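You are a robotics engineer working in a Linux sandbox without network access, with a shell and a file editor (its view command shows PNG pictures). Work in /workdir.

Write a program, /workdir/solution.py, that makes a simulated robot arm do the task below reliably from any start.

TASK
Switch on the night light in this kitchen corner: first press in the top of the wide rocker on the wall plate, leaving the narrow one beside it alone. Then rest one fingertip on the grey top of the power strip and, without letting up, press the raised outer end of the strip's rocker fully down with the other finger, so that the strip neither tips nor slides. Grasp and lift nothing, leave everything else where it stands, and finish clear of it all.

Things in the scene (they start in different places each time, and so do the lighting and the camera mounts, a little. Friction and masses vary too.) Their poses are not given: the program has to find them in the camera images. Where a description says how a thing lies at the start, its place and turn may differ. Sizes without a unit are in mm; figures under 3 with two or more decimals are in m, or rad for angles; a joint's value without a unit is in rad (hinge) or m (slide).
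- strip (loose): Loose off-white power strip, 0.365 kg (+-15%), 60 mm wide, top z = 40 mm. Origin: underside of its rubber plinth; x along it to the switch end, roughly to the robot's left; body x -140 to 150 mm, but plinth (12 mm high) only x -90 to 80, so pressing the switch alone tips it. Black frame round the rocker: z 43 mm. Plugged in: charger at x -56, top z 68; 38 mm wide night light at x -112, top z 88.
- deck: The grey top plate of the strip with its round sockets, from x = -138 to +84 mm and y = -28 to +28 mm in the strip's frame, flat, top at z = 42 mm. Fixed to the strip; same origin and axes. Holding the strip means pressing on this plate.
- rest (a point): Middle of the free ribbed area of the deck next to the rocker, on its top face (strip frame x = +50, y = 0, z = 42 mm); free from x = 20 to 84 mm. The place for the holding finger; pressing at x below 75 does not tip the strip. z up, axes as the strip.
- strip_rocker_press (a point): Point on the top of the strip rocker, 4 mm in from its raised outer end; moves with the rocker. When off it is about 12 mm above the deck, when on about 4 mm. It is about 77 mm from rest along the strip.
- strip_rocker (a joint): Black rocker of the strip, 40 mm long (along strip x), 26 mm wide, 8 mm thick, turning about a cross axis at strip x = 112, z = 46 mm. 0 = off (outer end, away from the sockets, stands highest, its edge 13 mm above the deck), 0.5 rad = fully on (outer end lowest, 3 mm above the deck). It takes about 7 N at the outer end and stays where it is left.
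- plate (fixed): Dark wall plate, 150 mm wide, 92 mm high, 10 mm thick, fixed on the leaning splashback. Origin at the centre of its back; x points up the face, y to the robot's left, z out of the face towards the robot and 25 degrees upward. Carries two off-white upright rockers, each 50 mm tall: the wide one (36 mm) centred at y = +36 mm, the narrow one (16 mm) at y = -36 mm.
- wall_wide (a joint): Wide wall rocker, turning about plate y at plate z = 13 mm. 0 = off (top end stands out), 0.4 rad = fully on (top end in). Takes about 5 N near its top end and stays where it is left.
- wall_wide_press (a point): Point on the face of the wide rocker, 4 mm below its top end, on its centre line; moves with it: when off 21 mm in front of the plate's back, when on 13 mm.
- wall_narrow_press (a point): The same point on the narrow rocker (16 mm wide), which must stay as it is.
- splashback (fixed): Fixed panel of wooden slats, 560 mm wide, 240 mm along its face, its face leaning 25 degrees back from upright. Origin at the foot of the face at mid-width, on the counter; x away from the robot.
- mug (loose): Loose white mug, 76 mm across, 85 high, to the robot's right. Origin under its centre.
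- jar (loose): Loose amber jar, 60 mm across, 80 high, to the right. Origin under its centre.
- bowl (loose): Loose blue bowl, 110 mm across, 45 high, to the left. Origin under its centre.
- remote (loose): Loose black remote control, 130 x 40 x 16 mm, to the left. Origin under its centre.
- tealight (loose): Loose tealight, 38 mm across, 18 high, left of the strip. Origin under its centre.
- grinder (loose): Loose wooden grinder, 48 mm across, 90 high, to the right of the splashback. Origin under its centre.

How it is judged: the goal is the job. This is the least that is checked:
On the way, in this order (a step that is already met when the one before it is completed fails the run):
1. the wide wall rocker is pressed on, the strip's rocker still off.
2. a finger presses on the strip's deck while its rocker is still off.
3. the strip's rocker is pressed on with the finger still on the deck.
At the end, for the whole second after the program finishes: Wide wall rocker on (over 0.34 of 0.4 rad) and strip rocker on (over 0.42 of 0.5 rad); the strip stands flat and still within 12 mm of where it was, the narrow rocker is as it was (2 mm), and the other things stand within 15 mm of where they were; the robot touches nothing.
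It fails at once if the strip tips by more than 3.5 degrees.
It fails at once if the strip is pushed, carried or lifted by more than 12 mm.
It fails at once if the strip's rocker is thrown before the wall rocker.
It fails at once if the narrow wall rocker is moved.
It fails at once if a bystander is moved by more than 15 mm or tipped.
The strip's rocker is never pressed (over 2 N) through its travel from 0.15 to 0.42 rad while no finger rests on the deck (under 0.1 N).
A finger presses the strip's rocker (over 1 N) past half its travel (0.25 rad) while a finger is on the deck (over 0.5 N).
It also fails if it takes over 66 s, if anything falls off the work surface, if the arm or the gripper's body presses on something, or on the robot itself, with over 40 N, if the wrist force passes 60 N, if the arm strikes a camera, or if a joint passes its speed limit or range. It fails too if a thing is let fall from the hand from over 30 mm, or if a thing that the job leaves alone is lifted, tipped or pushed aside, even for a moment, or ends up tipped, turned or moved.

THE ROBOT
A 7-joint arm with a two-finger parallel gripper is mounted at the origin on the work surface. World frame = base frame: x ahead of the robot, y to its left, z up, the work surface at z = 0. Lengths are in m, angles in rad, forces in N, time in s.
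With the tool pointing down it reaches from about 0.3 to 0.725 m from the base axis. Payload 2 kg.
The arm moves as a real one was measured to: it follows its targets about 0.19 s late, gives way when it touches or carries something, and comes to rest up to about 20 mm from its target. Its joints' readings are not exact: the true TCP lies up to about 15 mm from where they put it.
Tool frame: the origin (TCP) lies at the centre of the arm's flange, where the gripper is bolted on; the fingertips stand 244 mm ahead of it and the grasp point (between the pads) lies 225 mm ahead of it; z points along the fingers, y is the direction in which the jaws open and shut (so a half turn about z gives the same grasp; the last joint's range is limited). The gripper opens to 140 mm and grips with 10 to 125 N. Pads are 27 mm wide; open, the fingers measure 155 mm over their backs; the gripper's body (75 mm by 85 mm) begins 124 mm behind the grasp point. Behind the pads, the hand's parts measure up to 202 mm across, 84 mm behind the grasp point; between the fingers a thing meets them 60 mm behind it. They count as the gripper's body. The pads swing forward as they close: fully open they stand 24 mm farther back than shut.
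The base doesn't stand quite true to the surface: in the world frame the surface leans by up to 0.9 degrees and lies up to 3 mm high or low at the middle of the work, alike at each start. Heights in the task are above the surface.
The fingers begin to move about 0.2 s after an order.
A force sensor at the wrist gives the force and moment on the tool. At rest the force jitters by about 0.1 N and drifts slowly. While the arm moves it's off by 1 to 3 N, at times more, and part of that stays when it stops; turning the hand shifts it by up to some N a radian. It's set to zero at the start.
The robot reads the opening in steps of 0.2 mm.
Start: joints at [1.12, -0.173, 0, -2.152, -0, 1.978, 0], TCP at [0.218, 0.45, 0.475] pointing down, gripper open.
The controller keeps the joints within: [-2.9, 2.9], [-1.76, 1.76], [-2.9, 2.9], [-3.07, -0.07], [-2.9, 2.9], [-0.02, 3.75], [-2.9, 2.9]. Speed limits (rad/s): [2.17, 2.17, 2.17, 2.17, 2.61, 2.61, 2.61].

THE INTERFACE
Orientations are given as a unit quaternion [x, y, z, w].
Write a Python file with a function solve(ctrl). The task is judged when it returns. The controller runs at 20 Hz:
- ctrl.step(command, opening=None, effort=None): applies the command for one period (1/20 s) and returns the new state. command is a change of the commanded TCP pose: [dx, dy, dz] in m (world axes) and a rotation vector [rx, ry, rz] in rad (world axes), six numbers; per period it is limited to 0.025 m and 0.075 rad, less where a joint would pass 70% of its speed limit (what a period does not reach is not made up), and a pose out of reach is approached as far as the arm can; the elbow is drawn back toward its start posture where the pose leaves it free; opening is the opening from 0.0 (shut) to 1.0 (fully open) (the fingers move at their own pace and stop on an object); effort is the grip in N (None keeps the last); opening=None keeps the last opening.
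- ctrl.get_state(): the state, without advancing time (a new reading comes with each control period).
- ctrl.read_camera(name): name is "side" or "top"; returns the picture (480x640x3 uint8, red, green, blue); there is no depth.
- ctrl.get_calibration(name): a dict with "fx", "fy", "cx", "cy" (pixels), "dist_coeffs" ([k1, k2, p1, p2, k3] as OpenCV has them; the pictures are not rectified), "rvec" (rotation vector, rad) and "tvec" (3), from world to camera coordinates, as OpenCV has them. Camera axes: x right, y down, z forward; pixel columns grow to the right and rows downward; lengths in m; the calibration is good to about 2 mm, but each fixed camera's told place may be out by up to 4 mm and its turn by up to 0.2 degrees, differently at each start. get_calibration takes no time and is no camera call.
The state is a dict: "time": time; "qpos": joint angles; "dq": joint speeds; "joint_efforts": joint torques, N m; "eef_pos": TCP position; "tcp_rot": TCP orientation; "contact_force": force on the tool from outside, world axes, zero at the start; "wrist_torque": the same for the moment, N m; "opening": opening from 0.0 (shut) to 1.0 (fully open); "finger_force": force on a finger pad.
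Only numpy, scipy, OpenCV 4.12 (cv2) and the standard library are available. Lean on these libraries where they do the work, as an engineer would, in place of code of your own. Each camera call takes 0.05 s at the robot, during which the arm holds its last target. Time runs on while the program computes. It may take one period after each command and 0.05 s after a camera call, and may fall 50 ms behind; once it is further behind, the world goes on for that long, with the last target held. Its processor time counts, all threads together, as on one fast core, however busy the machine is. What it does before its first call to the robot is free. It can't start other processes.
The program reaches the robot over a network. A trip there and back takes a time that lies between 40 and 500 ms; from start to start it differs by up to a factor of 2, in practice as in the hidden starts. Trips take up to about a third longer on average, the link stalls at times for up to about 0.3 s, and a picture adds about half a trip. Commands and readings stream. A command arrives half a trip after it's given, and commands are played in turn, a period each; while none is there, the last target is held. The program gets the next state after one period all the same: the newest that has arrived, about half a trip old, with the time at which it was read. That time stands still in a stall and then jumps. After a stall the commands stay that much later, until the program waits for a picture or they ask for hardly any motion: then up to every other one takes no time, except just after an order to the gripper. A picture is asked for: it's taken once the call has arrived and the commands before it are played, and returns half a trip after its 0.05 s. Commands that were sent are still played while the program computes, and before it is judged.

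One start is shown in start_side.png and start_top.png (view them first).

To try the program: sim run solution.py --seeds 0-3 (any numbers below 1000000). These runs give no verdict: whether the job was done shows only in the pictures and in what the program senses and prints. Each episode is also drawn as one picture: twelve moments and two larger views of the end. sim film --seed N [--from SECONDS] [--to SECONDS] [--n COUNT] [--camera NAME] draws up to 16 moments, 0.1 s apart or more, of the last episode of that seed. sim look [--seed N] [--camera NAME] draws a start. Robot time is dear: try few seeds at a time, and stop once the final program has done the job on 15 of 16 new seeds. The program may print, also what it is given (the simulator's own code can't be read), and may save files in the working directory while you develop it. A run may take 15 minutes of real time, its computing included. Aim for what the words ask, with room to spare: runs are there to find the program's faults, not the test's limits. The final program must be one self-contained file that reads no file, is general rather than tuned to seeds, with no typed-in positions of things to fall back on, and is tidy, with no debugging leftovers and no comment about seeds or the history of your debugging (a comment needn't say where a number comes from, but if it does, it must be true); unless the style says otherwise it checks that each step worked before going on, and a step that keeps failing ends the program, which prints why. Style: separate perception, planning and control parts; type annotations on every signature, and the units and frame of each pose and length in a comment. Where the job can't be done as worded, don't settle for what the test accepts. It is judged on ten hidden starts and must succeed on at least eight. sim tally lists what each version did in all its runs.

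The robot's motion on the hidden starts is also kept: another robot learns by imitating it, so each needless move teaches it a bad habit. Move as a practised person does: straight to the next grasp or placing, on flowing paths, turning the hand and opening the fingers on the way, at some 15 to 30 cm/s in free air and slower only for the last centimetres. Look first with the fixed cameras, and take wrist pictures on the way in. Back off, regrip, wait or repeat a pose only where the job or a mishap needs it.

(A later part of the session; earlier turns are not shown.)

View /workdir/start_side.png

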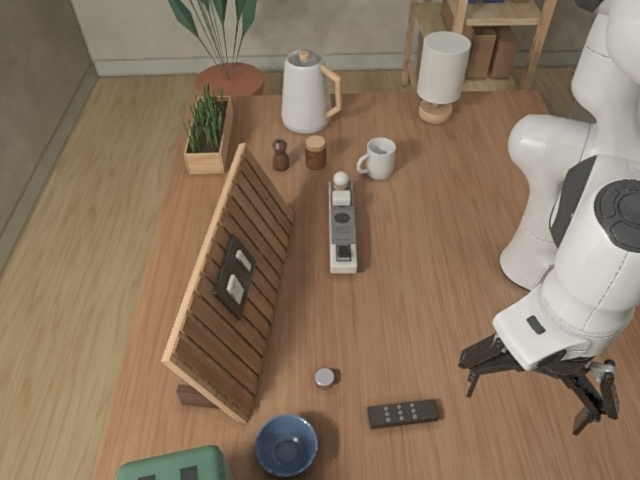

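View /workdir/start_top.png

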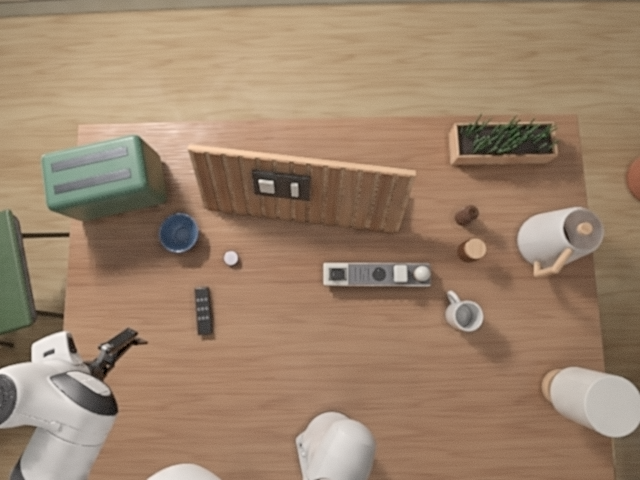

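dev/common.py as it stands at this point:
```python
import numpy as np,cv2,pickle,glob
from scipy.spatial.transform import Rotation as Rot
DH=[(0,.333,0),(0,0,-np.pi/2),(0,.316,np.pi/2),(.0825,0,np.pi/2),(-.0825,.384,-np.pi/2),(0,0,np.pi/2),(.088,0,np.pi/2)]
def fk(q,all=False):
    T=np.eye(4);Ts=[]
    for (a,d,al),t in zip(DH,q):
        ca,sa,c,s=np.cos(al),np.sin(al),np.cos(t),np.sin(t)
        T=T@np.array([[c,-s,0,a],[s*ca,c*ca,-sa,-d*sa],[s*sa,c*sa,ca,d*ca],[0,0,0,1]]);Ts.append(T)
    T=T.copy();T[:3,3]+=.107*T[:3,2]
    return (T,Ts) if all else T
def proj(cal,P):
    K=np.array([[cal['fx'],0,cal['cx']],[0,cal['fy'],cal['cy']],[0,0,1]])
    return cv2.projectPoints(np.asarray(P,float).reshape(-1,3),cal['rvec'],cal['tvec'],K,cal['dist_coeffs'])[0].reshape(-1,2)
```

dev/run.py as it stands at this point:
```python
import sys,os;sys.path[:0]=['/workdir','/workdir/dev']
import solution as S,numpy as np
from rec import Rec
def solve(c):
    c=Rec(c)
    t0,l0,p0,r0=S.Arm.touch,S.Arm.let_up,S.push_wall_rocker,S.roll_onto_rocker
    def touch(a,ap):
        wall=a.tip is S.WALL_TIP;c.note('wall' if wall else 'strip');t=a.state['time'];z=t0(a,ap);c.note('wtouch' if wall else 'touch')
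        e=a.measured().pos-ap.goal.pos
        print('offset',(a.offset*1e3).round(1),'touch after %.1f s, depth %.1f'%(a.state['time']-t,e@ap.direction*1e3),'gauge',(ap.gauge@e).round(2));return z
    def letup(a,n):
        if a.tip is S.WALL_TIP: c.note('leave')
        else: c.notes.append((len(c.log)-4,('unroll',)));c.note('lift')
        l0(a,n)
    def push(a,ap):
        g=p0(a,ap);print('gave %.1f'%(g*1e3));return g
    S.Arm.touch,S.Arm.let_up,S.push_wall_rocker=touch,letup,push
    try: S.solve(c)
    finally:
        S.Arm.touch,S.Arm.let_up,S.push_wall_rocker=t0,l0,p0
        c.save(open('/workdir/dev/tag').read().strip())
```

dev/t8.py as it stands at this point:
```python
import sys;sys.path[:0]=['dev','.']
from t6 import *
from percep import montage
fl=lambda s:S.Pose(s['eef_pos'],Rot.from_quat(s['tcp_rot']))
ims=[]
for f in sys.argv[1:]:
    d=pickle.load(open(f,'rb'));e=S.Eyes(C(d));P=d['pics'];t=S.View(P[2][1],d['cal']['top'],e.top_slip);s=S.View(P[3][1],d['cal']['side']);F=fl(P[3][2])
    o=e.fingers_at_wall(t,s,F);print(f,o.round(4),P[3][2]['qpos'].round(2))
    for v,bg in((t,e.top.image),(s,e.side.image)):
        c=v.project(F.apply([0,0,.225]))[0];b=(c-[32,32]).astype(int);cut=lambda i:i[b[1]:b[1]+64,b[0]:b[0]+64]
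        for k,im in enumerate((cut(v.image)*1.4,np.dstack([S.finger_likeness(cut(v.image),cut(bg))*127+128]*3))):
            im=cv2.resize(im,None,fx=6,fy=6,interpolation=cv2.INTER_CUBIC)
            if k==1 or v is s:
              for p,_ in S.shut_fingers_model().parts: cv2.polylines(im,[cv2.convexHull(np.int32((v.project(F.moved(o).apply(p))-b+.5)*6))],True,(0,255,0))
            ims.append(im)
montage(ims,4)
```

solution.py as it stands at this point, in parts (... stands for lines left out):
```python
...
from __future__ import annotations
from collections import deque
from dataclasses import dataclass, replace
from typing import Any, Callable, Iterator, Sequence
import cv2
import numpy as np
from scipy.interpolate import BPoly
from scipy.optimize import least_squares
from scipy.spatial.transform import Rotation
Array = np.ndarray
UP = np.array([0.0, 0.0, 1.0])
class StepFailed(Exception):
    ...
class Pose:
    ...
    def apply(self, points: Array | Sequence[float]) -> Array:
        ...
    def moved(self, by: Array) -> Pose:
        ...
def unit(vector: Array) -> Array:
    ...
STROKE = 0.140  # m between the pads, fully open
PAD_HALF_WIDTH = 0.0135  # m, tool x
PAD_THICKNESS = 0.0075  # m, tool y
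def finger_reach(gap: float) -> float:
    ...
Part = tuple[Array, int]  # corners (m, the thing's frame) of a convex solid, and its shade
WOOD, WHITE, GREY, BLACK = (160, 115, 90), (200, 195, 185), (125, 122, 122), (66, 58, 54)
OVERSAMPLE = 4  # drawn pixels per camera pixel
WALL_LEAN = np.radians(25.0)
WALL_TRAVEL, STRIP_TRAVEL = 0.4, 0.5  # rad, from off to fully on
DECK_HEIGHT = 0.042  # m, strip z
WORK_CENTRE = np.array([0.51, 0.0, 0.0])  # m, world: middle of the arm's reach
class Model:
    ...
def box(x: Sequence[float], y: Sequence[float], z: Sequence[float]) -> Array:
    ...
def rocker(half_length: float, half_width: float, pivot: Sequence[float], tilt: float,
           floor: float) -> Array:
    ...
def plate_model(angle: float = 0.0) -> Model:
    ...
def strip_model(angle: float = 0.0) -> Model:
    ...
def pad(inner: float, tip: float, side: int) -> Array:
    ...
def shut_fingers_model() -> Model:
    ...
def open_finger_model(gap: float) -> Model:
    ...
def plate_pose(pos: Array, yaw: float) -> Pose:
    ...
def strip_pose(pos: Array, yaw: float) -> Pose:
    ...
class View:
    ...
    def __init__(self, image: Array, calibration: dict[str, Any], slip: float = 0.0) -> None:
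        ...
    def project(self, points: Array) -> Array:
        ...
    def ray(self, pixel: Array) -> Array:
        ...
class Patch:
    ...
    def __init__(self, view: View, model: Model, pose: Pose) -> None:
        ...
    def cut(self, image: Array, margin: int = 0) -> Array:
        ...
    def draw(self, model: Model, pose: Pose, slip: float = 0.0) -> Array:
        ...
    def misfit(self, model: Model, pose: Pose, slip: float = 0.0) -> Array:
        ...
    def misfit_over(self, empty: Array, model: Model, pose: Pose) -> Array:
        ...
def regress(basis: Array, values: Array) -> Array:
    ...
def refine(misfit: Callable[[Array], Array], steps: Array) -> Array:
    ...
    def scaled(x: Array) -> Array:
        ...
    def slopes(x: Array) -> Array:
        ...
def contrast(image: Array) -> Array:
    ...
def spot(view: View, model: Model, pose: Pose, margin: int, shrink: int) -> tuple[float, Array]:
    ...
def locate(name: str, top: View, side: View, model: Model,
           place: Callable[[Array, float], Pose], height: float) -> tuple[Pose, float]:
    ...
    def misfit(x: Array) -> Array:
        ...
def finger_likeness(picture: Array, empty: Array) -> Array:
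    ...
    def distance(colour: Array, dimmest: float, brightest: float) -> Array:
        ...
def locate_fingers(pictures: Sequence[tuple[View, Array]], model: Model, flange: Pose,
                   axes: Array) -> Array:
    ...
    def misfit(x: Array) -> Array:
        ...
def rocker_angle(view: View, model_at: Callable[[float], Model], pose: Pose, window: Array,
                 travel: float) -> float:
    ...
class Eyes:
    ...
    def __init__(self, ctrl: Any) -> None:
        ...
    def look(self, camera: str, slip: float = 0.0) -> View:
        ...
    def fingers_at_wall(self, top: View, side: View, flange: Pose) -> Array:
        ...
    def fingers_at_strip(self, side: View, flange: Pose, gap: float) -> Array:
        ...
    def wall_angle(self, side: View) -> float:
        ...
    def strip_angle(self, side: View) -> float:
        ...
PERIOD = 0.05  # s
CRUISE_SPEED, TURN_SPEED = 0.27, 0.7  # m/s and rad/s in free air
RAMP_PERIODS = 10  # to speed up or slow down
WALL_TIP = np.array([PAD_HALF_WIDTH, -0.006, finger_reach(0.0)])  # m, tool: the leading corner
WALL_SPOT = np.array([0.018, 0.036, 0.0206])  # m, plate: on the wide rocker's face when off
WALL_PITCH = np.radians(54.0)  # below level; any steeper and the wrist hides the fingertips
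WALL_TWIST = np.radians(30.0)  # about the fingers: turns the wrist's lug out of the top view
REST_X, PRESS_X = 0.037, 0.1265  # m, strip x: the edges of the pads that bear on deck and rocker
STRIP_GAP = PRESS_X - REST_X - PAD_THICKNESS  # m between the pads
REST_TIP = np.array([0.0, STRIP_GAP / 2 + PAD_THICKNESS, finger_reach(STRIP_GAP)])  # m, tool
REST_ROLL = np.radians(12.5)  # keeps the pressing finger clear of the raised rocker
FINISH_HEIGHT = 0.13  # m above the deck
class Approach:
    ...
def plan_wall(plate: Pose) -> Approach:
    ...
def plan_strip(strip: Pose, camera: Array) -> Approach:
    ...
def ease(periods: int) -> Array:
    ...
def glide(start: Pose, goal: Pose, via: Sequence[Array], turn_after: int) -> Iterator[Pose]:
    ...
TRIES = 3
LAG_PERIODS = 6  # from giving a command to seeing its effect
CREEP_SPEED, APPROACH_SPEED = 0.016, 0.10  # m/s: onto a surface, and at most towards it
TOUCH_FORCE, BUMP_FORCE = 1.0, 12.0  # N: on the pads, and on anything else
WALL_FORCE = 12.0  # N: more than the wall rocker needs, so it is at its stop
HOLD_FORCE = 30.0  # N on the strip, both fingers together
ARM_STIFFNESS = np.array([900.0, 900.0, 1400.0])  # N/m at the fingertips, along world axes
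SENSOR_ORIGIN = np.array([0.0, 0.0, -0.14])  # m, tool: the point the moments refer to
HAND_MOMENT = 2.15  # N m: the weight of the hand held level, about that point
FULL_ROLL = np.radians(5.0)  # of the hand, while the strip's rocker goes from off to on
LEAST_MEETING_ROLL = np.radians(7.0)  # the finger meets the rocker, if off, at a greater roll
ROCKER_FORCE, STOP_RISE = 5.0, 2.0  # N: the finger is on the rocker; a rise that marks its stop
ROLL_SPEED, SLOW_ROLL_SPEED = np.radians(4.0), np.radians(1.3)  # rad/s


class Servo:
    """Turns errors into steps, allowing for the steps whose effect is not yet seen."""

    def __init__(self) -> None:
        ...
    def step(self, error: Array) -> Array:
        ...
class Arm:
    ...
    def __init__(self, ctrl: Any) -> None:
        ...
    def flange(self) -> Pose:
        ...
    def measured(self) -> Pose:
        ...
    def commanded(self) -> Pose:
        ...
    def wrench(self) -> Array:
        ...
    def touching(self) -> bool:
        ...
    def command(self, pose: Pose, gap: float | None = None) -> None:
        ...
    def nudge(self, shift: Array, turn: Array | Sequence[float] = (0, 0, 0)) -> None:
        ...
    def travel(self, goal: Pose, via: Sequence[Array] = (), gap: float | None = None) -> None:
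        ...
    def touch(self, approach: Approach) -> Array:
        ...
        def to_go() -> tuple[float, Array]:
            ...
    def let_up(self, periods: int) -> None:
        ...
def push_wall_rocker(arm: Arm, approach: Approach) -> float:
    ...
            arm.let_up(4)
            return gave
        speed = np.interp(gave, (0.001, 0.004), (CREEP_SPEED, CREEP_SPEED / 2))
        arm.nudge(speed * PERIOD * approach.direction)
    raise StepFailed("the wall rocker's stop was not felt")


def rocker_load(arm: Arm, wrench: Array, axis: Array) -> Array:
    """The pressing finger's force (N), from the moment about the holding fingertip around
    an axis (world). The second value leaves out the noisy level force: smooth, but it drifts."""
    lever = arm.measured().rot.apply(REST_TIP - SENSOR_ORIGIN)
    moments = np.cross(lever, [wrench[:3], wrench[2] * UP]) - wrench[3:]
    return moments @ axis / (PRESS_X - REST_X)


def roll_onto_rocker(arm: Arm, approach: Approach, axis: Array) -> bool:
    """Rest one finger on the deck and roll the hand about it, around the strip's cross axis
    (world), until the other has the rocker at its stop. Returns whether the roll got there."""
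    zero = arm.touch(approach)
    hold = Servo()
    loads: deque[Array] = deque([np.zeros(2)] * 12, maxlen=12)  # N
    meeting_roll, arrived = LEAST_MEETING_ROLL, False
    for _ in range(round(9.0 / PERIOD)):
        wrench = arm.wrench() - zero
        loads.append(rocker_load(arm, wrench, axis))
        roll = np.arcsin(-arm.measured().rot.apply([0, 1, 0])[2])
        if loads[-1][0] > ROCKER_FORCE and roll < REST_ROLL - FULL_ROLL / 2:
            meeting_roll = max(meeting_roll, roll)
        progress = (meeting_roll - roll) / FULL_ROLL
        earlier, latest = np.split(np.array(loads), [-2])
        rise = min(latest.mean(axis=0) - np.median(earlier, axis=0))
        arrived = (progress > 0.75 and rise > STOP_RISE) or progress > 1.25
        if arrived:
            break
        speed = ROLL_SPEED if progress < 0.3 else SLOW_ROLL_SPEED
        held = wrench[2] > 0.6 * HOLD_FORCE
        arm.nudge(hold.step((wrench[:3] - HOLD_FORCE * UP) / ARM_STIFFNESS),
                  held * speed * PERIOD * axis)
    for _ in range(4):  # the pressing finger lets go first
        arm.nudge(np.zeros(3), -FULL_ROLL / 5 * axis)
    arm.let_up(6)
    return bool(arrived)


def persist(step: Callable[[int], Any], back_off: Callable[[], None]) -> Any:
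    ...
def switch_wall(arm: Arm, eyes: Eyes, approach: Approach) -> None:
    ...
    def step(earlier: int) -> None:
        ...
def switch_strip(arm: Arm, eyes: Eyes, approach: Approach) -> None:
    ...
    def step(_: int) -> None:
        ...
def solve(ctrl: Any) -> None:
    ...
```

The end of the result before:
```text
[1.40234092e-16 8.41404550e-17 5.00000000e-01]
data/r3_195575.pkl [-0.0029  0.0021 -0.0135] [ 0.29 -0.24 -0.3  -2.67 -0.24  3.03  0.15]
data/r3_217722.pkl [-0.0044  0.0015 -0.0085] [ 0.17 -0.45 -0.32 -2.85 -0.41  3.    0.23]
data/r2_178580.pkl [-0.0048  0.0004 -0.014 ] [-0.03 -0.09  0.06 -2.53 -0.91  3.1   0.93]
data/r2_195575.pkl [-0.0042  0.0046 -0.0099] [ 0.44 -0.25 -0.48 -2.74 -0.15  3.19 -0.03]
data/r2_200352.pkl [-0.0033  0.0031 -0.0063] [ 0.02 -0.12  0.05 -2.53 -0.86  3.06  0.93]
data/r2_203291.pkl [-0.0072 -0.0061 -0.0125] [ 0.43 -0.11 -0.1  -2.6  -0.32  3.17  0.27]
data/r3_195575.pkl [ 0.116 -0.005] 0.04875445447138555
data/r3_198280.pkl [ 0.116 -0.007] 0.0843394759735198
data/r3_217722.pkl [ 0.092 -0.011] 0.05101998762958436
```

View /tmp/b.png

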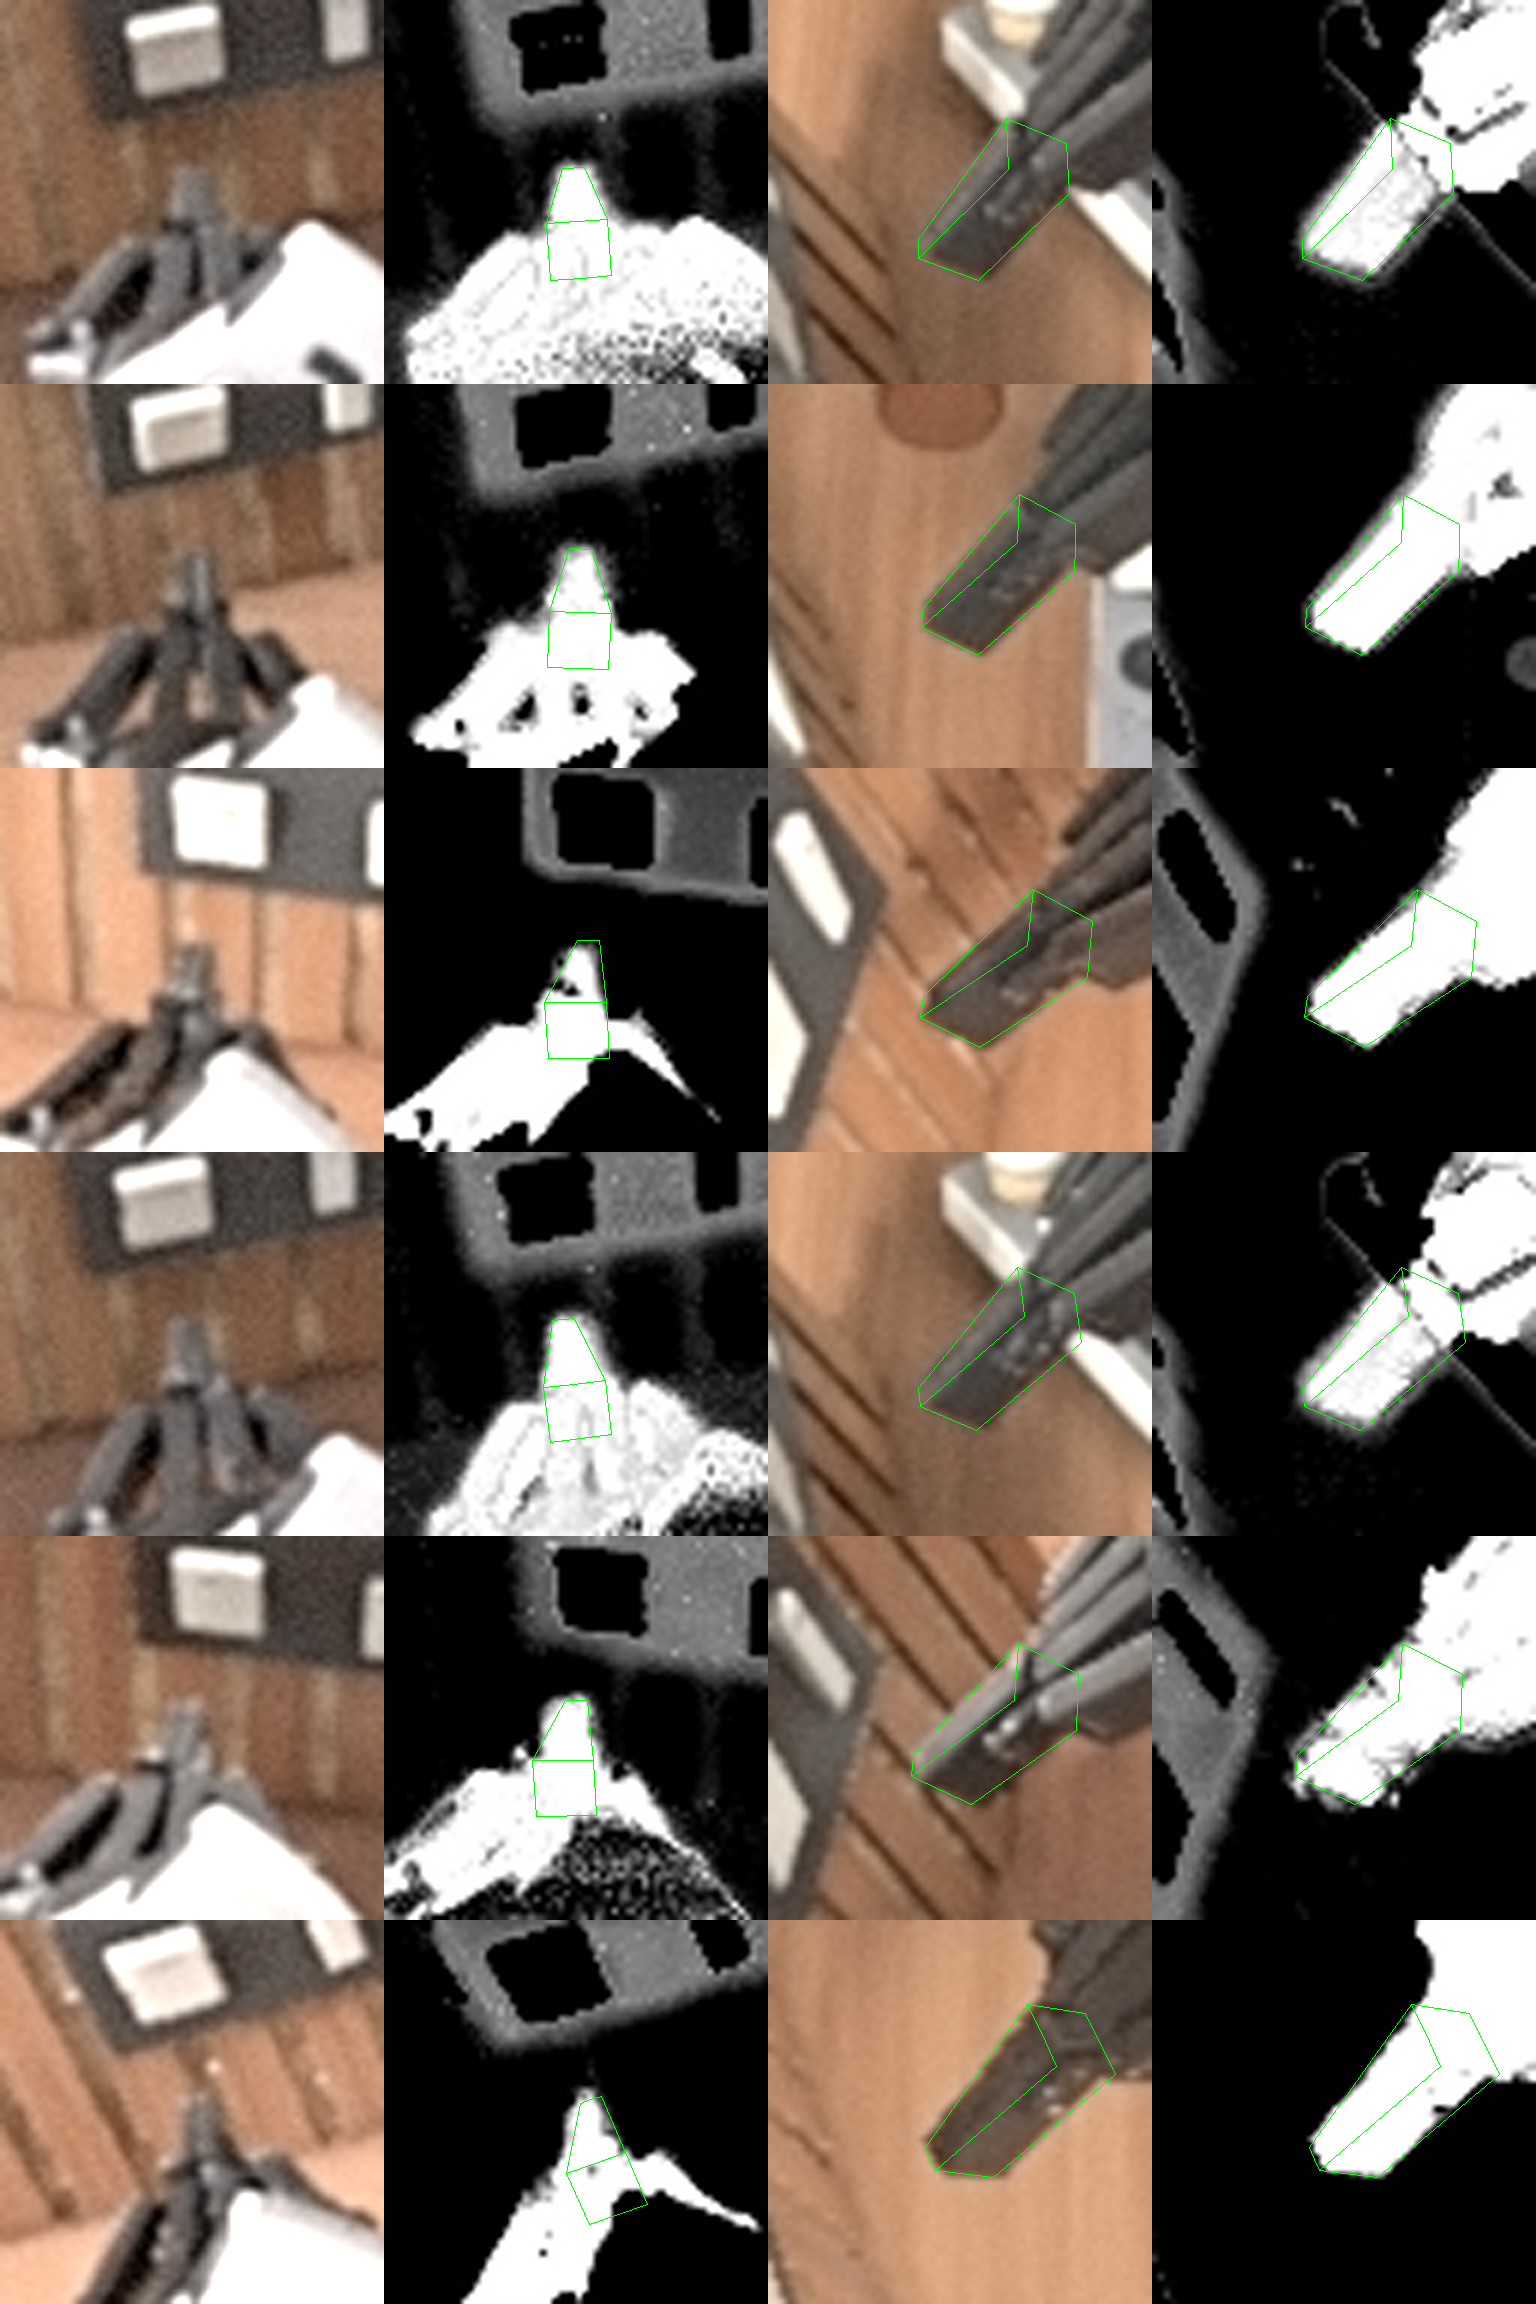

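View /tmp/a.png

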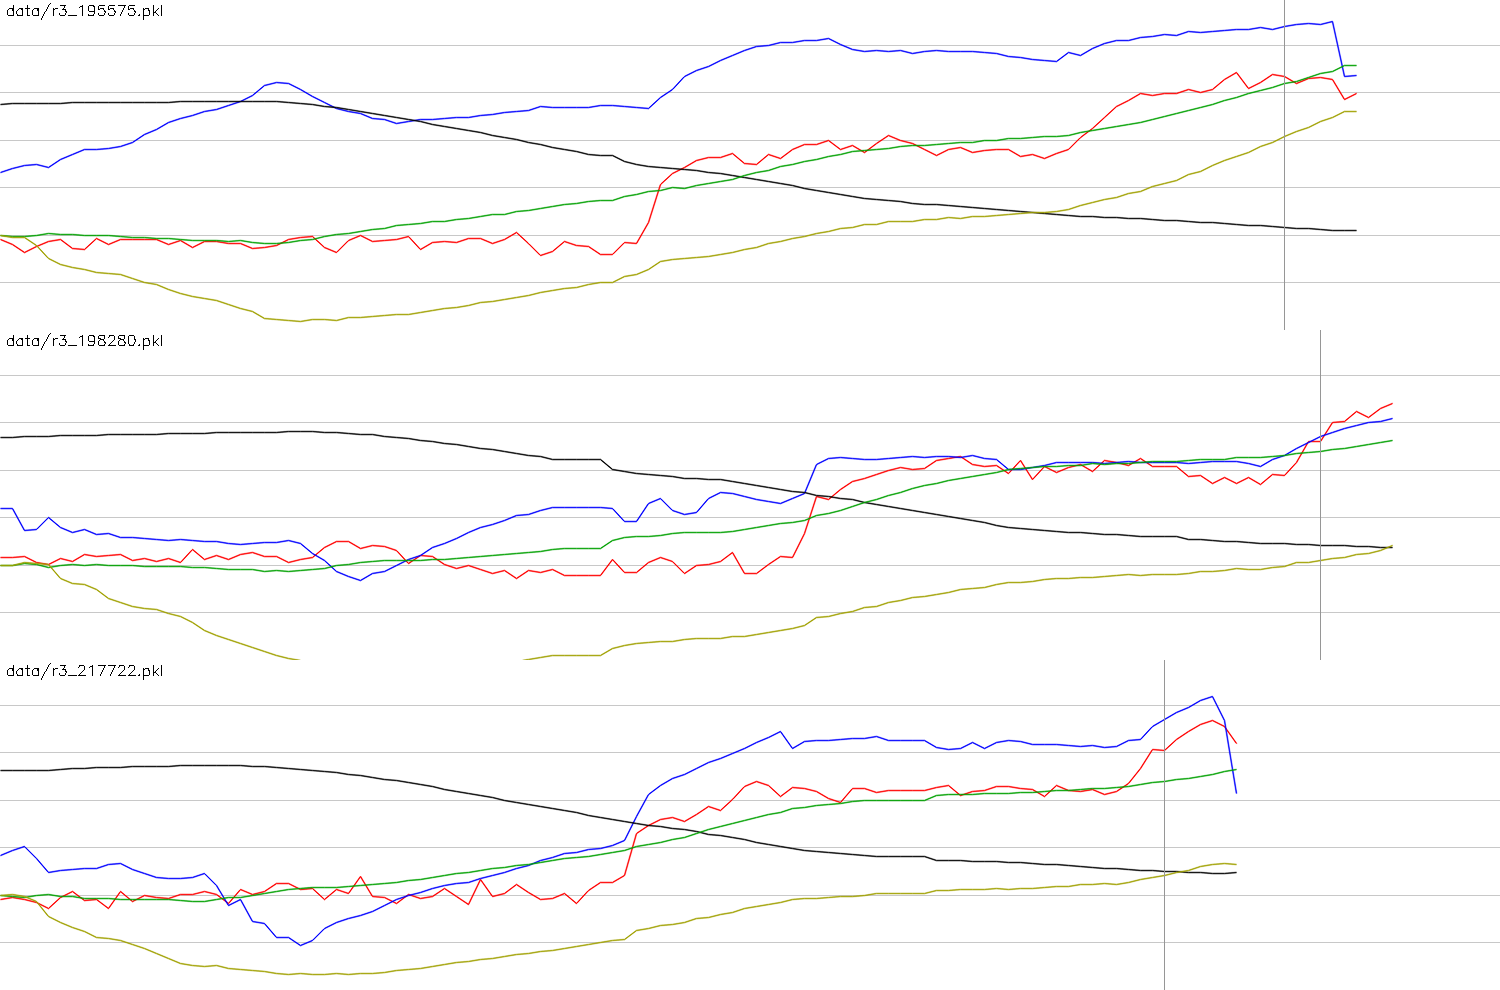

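```bash
cd /workdir; cat > dev/t9.py <<'E'
import sys;sys.path[:0]=['dev','.']
from common import *
np.set_printoptions(suppress=True,linewidth=250,formatter={'float':lambda x:'%4.1f'%x})
for f in sys.argv[1:]:
    d=pickle.load(open(f,'rb'));L=[s for _,_,s in d['log']];N={a[0]:i for i,a in d['notes']}
    if 'touch' not in N: continue
    R=Rot.from_quat([s['tcp_rot'] for s in L]);F=np.array([s['contact_force'] for s in L]);M=np.array([s['wrist_torque'] for s in L]);T=np.array([s['time'] for s in L])
    t=N['touch'];e=N['unroll']+5;F=F-np.median(F[t-11:t-1],0);M=M-np.median(M[t-11:t-1],0)
    y=-R[t].apply([0,1,0]);S=Rot.from_euler('z',np.arctan2(y[1],y[0]));ax=S.apply([0,1,0])
    roll=np.degrees(np.arcsin(-R.apply([0,1,0])[:,2]));gap=L[t]['opening']*.14;r=R.apply([0,gap/2+.0075,.237+.14])
    z=R.apply([0,0,1]);g=2.15*np.cross(z-z[t],[0,0,-1])@ax
    I=[i for i in range(t,e) if T[i]>T[i-1]];print(f)
    for w in(1,.7):
        x=(-(M@ax-g-np.cross(r,F*[w,w,1])@ax)/(gap+.0075))[I];ro=roll[I]
        if w==1: c=ro[np.argmax((x>5)&(ro<10))];K=[k for k in range(12,len(I)) if ro[k]<c-3.4][:36];print('  ro ',c.round(2),ro[K])
        print('  %.1f     '%w,np.array([x[k-1:k+1].mean()-np.median(x[k-13:k-1]) for k in K]))
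E
python3 dev/t9.py data/r*.pkl
```

```text
data/r1_199720.pkl
  ro  8.58 [ 5.1  4.9  4.7  4.5  4.3  4.1  3.9  3.7  3.5  3.3  3.1  2.9  2.7  2.5  2.3  2.1  2.0  1.8  1.6  1.5  1.3  1.1  1.0  1.0]
  1.0      [-0.6 -1.3 -1.2 -0.7 -0.0  1.1  0.7  0.7  1.1  1.6  1.9  1.5  0.3 -0.9  1.3  4.0  5.5  5.9  5.6  5.1  4.3  4.3  2.4  0.8]
  0.7      [ 0.5 -0.1 -0.1  0.2  0.6  1.3  1.1  1.0  1.3  1.6  1.7  1.3  0.3 -0.5  1.3  3.8  5.4  6.0  5.9  5.7  5.3  5.0  1.5 -0.7]
data/r2_178580.pkl
  ro  7.81 [ 4.4  4.3  4.2  4.1  4.0  3.9  3.8  3.7  3.6  3.6  3.5  3.4  3.3  3.2  3.1  3.0  2.9  2.8  2.7  2.7  2.6  2.6  2.4  2.3  2.3  2.2  2.2  2.1  2.1  2.0  2.0]
  1.0      [ 0.4  0.2  0.4  0.6  1.0  0.9  0.0 -0.4 -0.5 -0.5 -1.3 -1.7 -1.8 -2.0 -1.4 -1.1 -1.3 -1.0  0.5  1.9  2.5  3.9  4.7  5.4  5.7  4.7  3.4  2.6  1.6  0.5  1.2]
  0.7      [ 0.6  0.4  0.4  0.4  0.7  0.6  0.0 -0.3 -0.3 -0.2 -0.8 -1.2 -1.3 -1.4 -1.0 -1.0 -1.1 -0.8  0.3  1.5  2.2  3.4  4.3  5.1  5.3  4.6  3.6  2.9  2.1  0.6  1.4]
data/r2_200352.pkl
  ro  7.64 [ 4.2  4.1  4.0  3.9  3.9  3.8  3.7  3.6  3.5  3.4  3.3  3.3  3.2  3.1  3.0  2.9  2.8  2.8  2.7  2.7  2.6  2.5  2.5  2.4  2.3  2.3  2.1  2.1]
  1.0      [-0.7 -1.1 -0.6 -0.0 -0.1 -0.1 -0.2 -0.8 -1.0 -0.9 -0.7 -0.4 -0.7 -0.5 -0.2  0.6  1.7  2.8  3.7  3.4  3.6  4.5  4.3  3.2  2.5  2.6  1.4  1.3]
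  0.7      [-0.5 -0.7 -0.4  0.1 -0.0 -0.1 -0.2 -0.6 -0.8 -0.8 -0.6 -0.4 -0.6 -0.5 -0.3  0.4  1.4  2.4  3.3  3.3  3.6  4.3  4.2  3.3  2.4  2.4  1.6  1.1]
data/r2_203291.pkl
  ro  7.63 [ 4.2  4.1  4.0  3.9  3.8  3.8  3.7  3.6  3.5  3.4  3.3  3.3  3.2  3.1  3.0  2.9  2.9  2.8  2.7  2.6  2.6  2.5  2.5  2.4  2.4  2.3  2.2  2.2  2.1  2.0  2.0  1.9  1.8  1.8]
  1.0      [ 0.4  0.4  0.1 -0.3 -0.3 -0.1 -0.2 -0.4 -0.0  0.1 -0.4 -0.5 -0.3 -0.4 -0.3  0.7  0.8  0.4  0.7  2.1  3.8  4.6  5.3  5.2  4.8  4.5  3.4  2.0  1.2  0.8  0.7  1.2  1.7  1.2]
  0.7      [ 0.7  0.6  0.2 -0.1 -0.1  0.0 -0.1 -0.2  0.1  0.2 -0.3 -0.3 -0.2 -0.2 -0.1  0.5  0.6  0.3  0.6  1.8  3.2  4.0  4.7  4.7  4.5  4.3  3.5  2.3  1.6  1.2  1.0  1.3  1.7  1.0]
data/r3_195575.pkl
  ro  7.1 [ 3.6  3.5  3.4  3.3  3.2  3.1  2.9  2.9  2.8  2.7  2.6  2.5  2.4  2.3  2.2  2.1  2.0  1.9  1.9  1.8  1.8  1.7  1.6  1.6  1.5  1.4  1.3  1.3  1.2  1.1  1.0  1.0  0.9  0.8  0.7  0.6]
  1.0      [ 1.2  1.2  0.5 -0.2 -0.9 -0.8 -0.4 -0.6 -0.5 -0.1 -0.1 -0.4 -0.7 -0.8 -0.7 -0.2  0.8  1.9  2.8  4.0  4.9  5.5  5.8  5.2  4.2  3.3  2.2  1.3  1.4  1.9  1.4  0.9  1.5  1.7  1.0  0.8]
  0.7      [ 0.7  0.6  0.2 -0.2 -0.6 -0.6 -0.3 -0.4 -0.5 -0.3 -0.2 -0.5 -0.7 -0.8 -0.7 -0.2  0.5  1.4  2.2  3.2  3.9  4.3  4.6  4.2  3.4  2.7  1.9  1.2  1.2  1.5  1.2  0.8  1.2  1.3  0.9  0.8]
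data/r3_198280.pkl
  ro  7.34 [ 3.8  3.7  3.6  3.5  3.5  3.4  3.3  3.2  3.2  3.1  3.0  3.0  2.7  2.7  2.6  2.5  2.4  2.4  2.3  2.3  2.2  2.2  2.1  2.1  2.0  2.0  2.0  1.9  1.9]
  1.0      [ 0.0 -0.3 -0.8 -0.4 -0.4 -0.0 -0.2  0.0  0.6  0.3  0.5  0.4 -0.6 -1.0 -1.3 -1.5 -1.4 -1.4 -1.3 -0.6  0.1  0.8  2.6  3.7  4.6  5.7  6.2  6.3  5.8]
  0.7      [-0.3 -0.6 -0.8 -0.4 -0.4 -0.1 -0.3 -0.1  0.4  0.2  0.3  0.3 -0.4 -0.8 -0.9 -1.0 -1.0 -1.0 -1.0 -0.4  0.3  0.9  2.3  3.3  4.1  5.0  5.4  5.5  5.0]
data/r3_217722.pkl
  ro  7.5 [ 4.1  4.1  3.7  3.6  3.6  3.6  3.5  3.5  3.5  3.4  3.3  3.2  3.2  3.1  3.0  2.9  2.8  2.8  2.7  2.6  2.6  2.5  2.5  2.4  2.4  2.3  2.3]
  1.0      [-0.0 -0.3  0.0  0.3 -0.1 -0.4 -0.1  0.2  0.4  0.3  0.1 -0.5 -0.2  0.2 -0.2 -0.2 -0.2 -0.3  0.3  1.5  3.2  4.2  4.7  5.7  6.2  6.5  5.5]
  0.7      [ 0.2 -0.0 -0.0  0.0 -0.3 -0.4 -0.2 -0.0  0.3  0.2  0.0 -0.4 -0.1  0.1 -0.2 -0.1 -0.2 -0.3  0.2  1.2  2.6  3.6  4.2  5.1  5.7  5.9  4.8]
```

```bash
cd /workdir; python3 - <<'E'
s=open('solution.py').read()
def rep(a,b):
    global s
    assert s.count(a)==1,a
    s=s.replace(a,b)
a=s.index('def rocker_load');b=s.index('def roll_onto')
s=s[:a]+'''def rocker_load(arm: Arm, wrench: Array, axis: Array) -> float:
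    """The pressing finger's force (N), from a wrench's moment about the holding fingertip
    around the strip's cross axis (world)."""
    lever = arm.measured().rot.apply(REST_TIP - SENSOR_ORIGIN)
    return (np.cross(lever, wrench[:3]) - wrench[3:]) @ axis / (PRESS_X - REST_X)


'''+s[b:]
rep("    loads: deque[Array] = deque([np.zeros(2)] * 12, maxlen=12)  # N","    loads = [0.0]  # N, one per period")
rep("loads[-1][0] >","loads[-1] >")
rep('''        earlier, latest = np.split(np.array(loads), [-2])
        rise = min(latest.mean(axis=0) - np.median(earlier, axis=0))
        arrived = (progress > 0.75 and rise > STOP_RISE) or progress > 1.25''','''        rise = np.mean(loads[-2:]) - np.median(loads[-16:])
        arrived = (progress > 0.85 and rise > STOP_RISE) or progress > 1.22''')
rep("5.0, 2.0  #","5.0, 2.4  #")
open('solution.py','w').write(s)
E
echo r4 > dev/tag; sim run dev/run.py --seeds 8,1,11,12; OMP_NUM_THREADS=1 python3 dev/t8.py data/r4*; cp /tmp/a.png /tmp/b.png;  python3 dev/t5.py data/r4*
```

View /tmp/b.png

View /tmp/a.png

```text
seed 8: ran (21.21 s, 0.29 s of it while the program computed)
  peaks (forces smoothed over 0.04 s; joint_speed as a share of its limit): {'wrist_N': 30.0, 'joint_speed': 0.48}
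  printed:
    offset [-8.  -3.2 -8.9] touch after 2.1 s, depth 1.8 gauge [-0.05 -0.01]
    gave 7.0
    offset [ -7.7  -0.4 -11.6] touch after 3.6 s, depth 11.1 gauge [-0.37 -0.06]
    Both rockers are on.
    saved r4 203291
seed 1: ran (20.07 s, 0.28 s of it while the program computed)
  peaks (forces smoothed over 0.04 s; joint_speed as a share of its limit): {'wrist_N': 29.3, 'joint_speed': 0.33}
  printed:
    offset [-4.4  7.1 -4. ] touch after 2.1 s, depth 3.6 gauge [-0.14  0.01]
    gave 6.2
    offset [-8.   7.9 -4.7] touch after 2.6 s, depth 6.9 gauge [-0.07 -0.22]
    Both rockers are on.
    saved r4 200352
seed 11: ran (20.7 s, 0.28 s of it while the program computed)
  peaks (forces smoothed over 0.04 s; joint_speed as a share of its limit): {'wrist_N': 29.7, 'joint_speed': 0.34}
  printed:
    offset [-1.8 -0.1 -9.4] touch after 2.2 s, depth 2.8 gauge [-0.28  0.11]
    gave 6.8
    offset [ -3.1   1.8 -11. ] touch after 2.8 s, depth 9.5 gauge [ 0.01 -0.07]
    Both rockers are on.
    saved r4 211670
seed 12: ran (20.17 s, 0.28 s of it while the program computed)
  peaks (forces smoothed over 0.04 s; joint_speed as a share of its limit): {'wrist_N': 29.97, 'joint_speed': 0.42}
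  printed:
    offset [-1.6  7.8 -3.5] touch after 2.3 s, depth 4.1 gauge [-0.15 -0.08]
    gave 5.7
    offset [-3.4  8.6 -4.2] touch after 2.6 s, depth 7.3 gauge [-0.1  0. ]
    Both rockers are on.
    saved r4 196973
seed 1 drawn, picture: /workdir/pics/film_23_1.png
seed 8 drawn, picture: /workdir/pics/film_23_8.png
seed 11 drawn, picture: /workdir/pics/film_23_11.png
seed 12 drawn, picture: /workdir/pics/film_23_12.png
4 run
data/r4_196973.pkl [-0.0016  0.0078 -0.0035] [ 0.13 -0.22 -0.14 -2.65 -0.19  3.05  0.67]
data/r4_200352.pkl [-0.0044  0.0071 -0.004 ] [ 0.28 -0.13 -0.15 -2.55 -0.15  3.04  0.65]
data/r4_203291.pkl [-0.008  -0.0032 -0.0089] [ 0.51 -0.12 -0.14 -2.56 -0.08  3.05  0.57]
data/r4_211670.pkl [-0.0018 -0.0001 -0.0094] [ 0.14 -0.32 -0.1  -2.76 -0.2   3.06  0.68]
data/r4_196973.pkl [ 0.1   -0.008] 0.07136352008750094
data/r4_200352.pkl [ 0.059 -0.015] 0.06224198829056017
data/r4_203291.pkl [ 0.058 -0.015] 0.04637716693887385
data/r4_211670.pkl [ 0.111 -0.005] 0.0582637127439665
```

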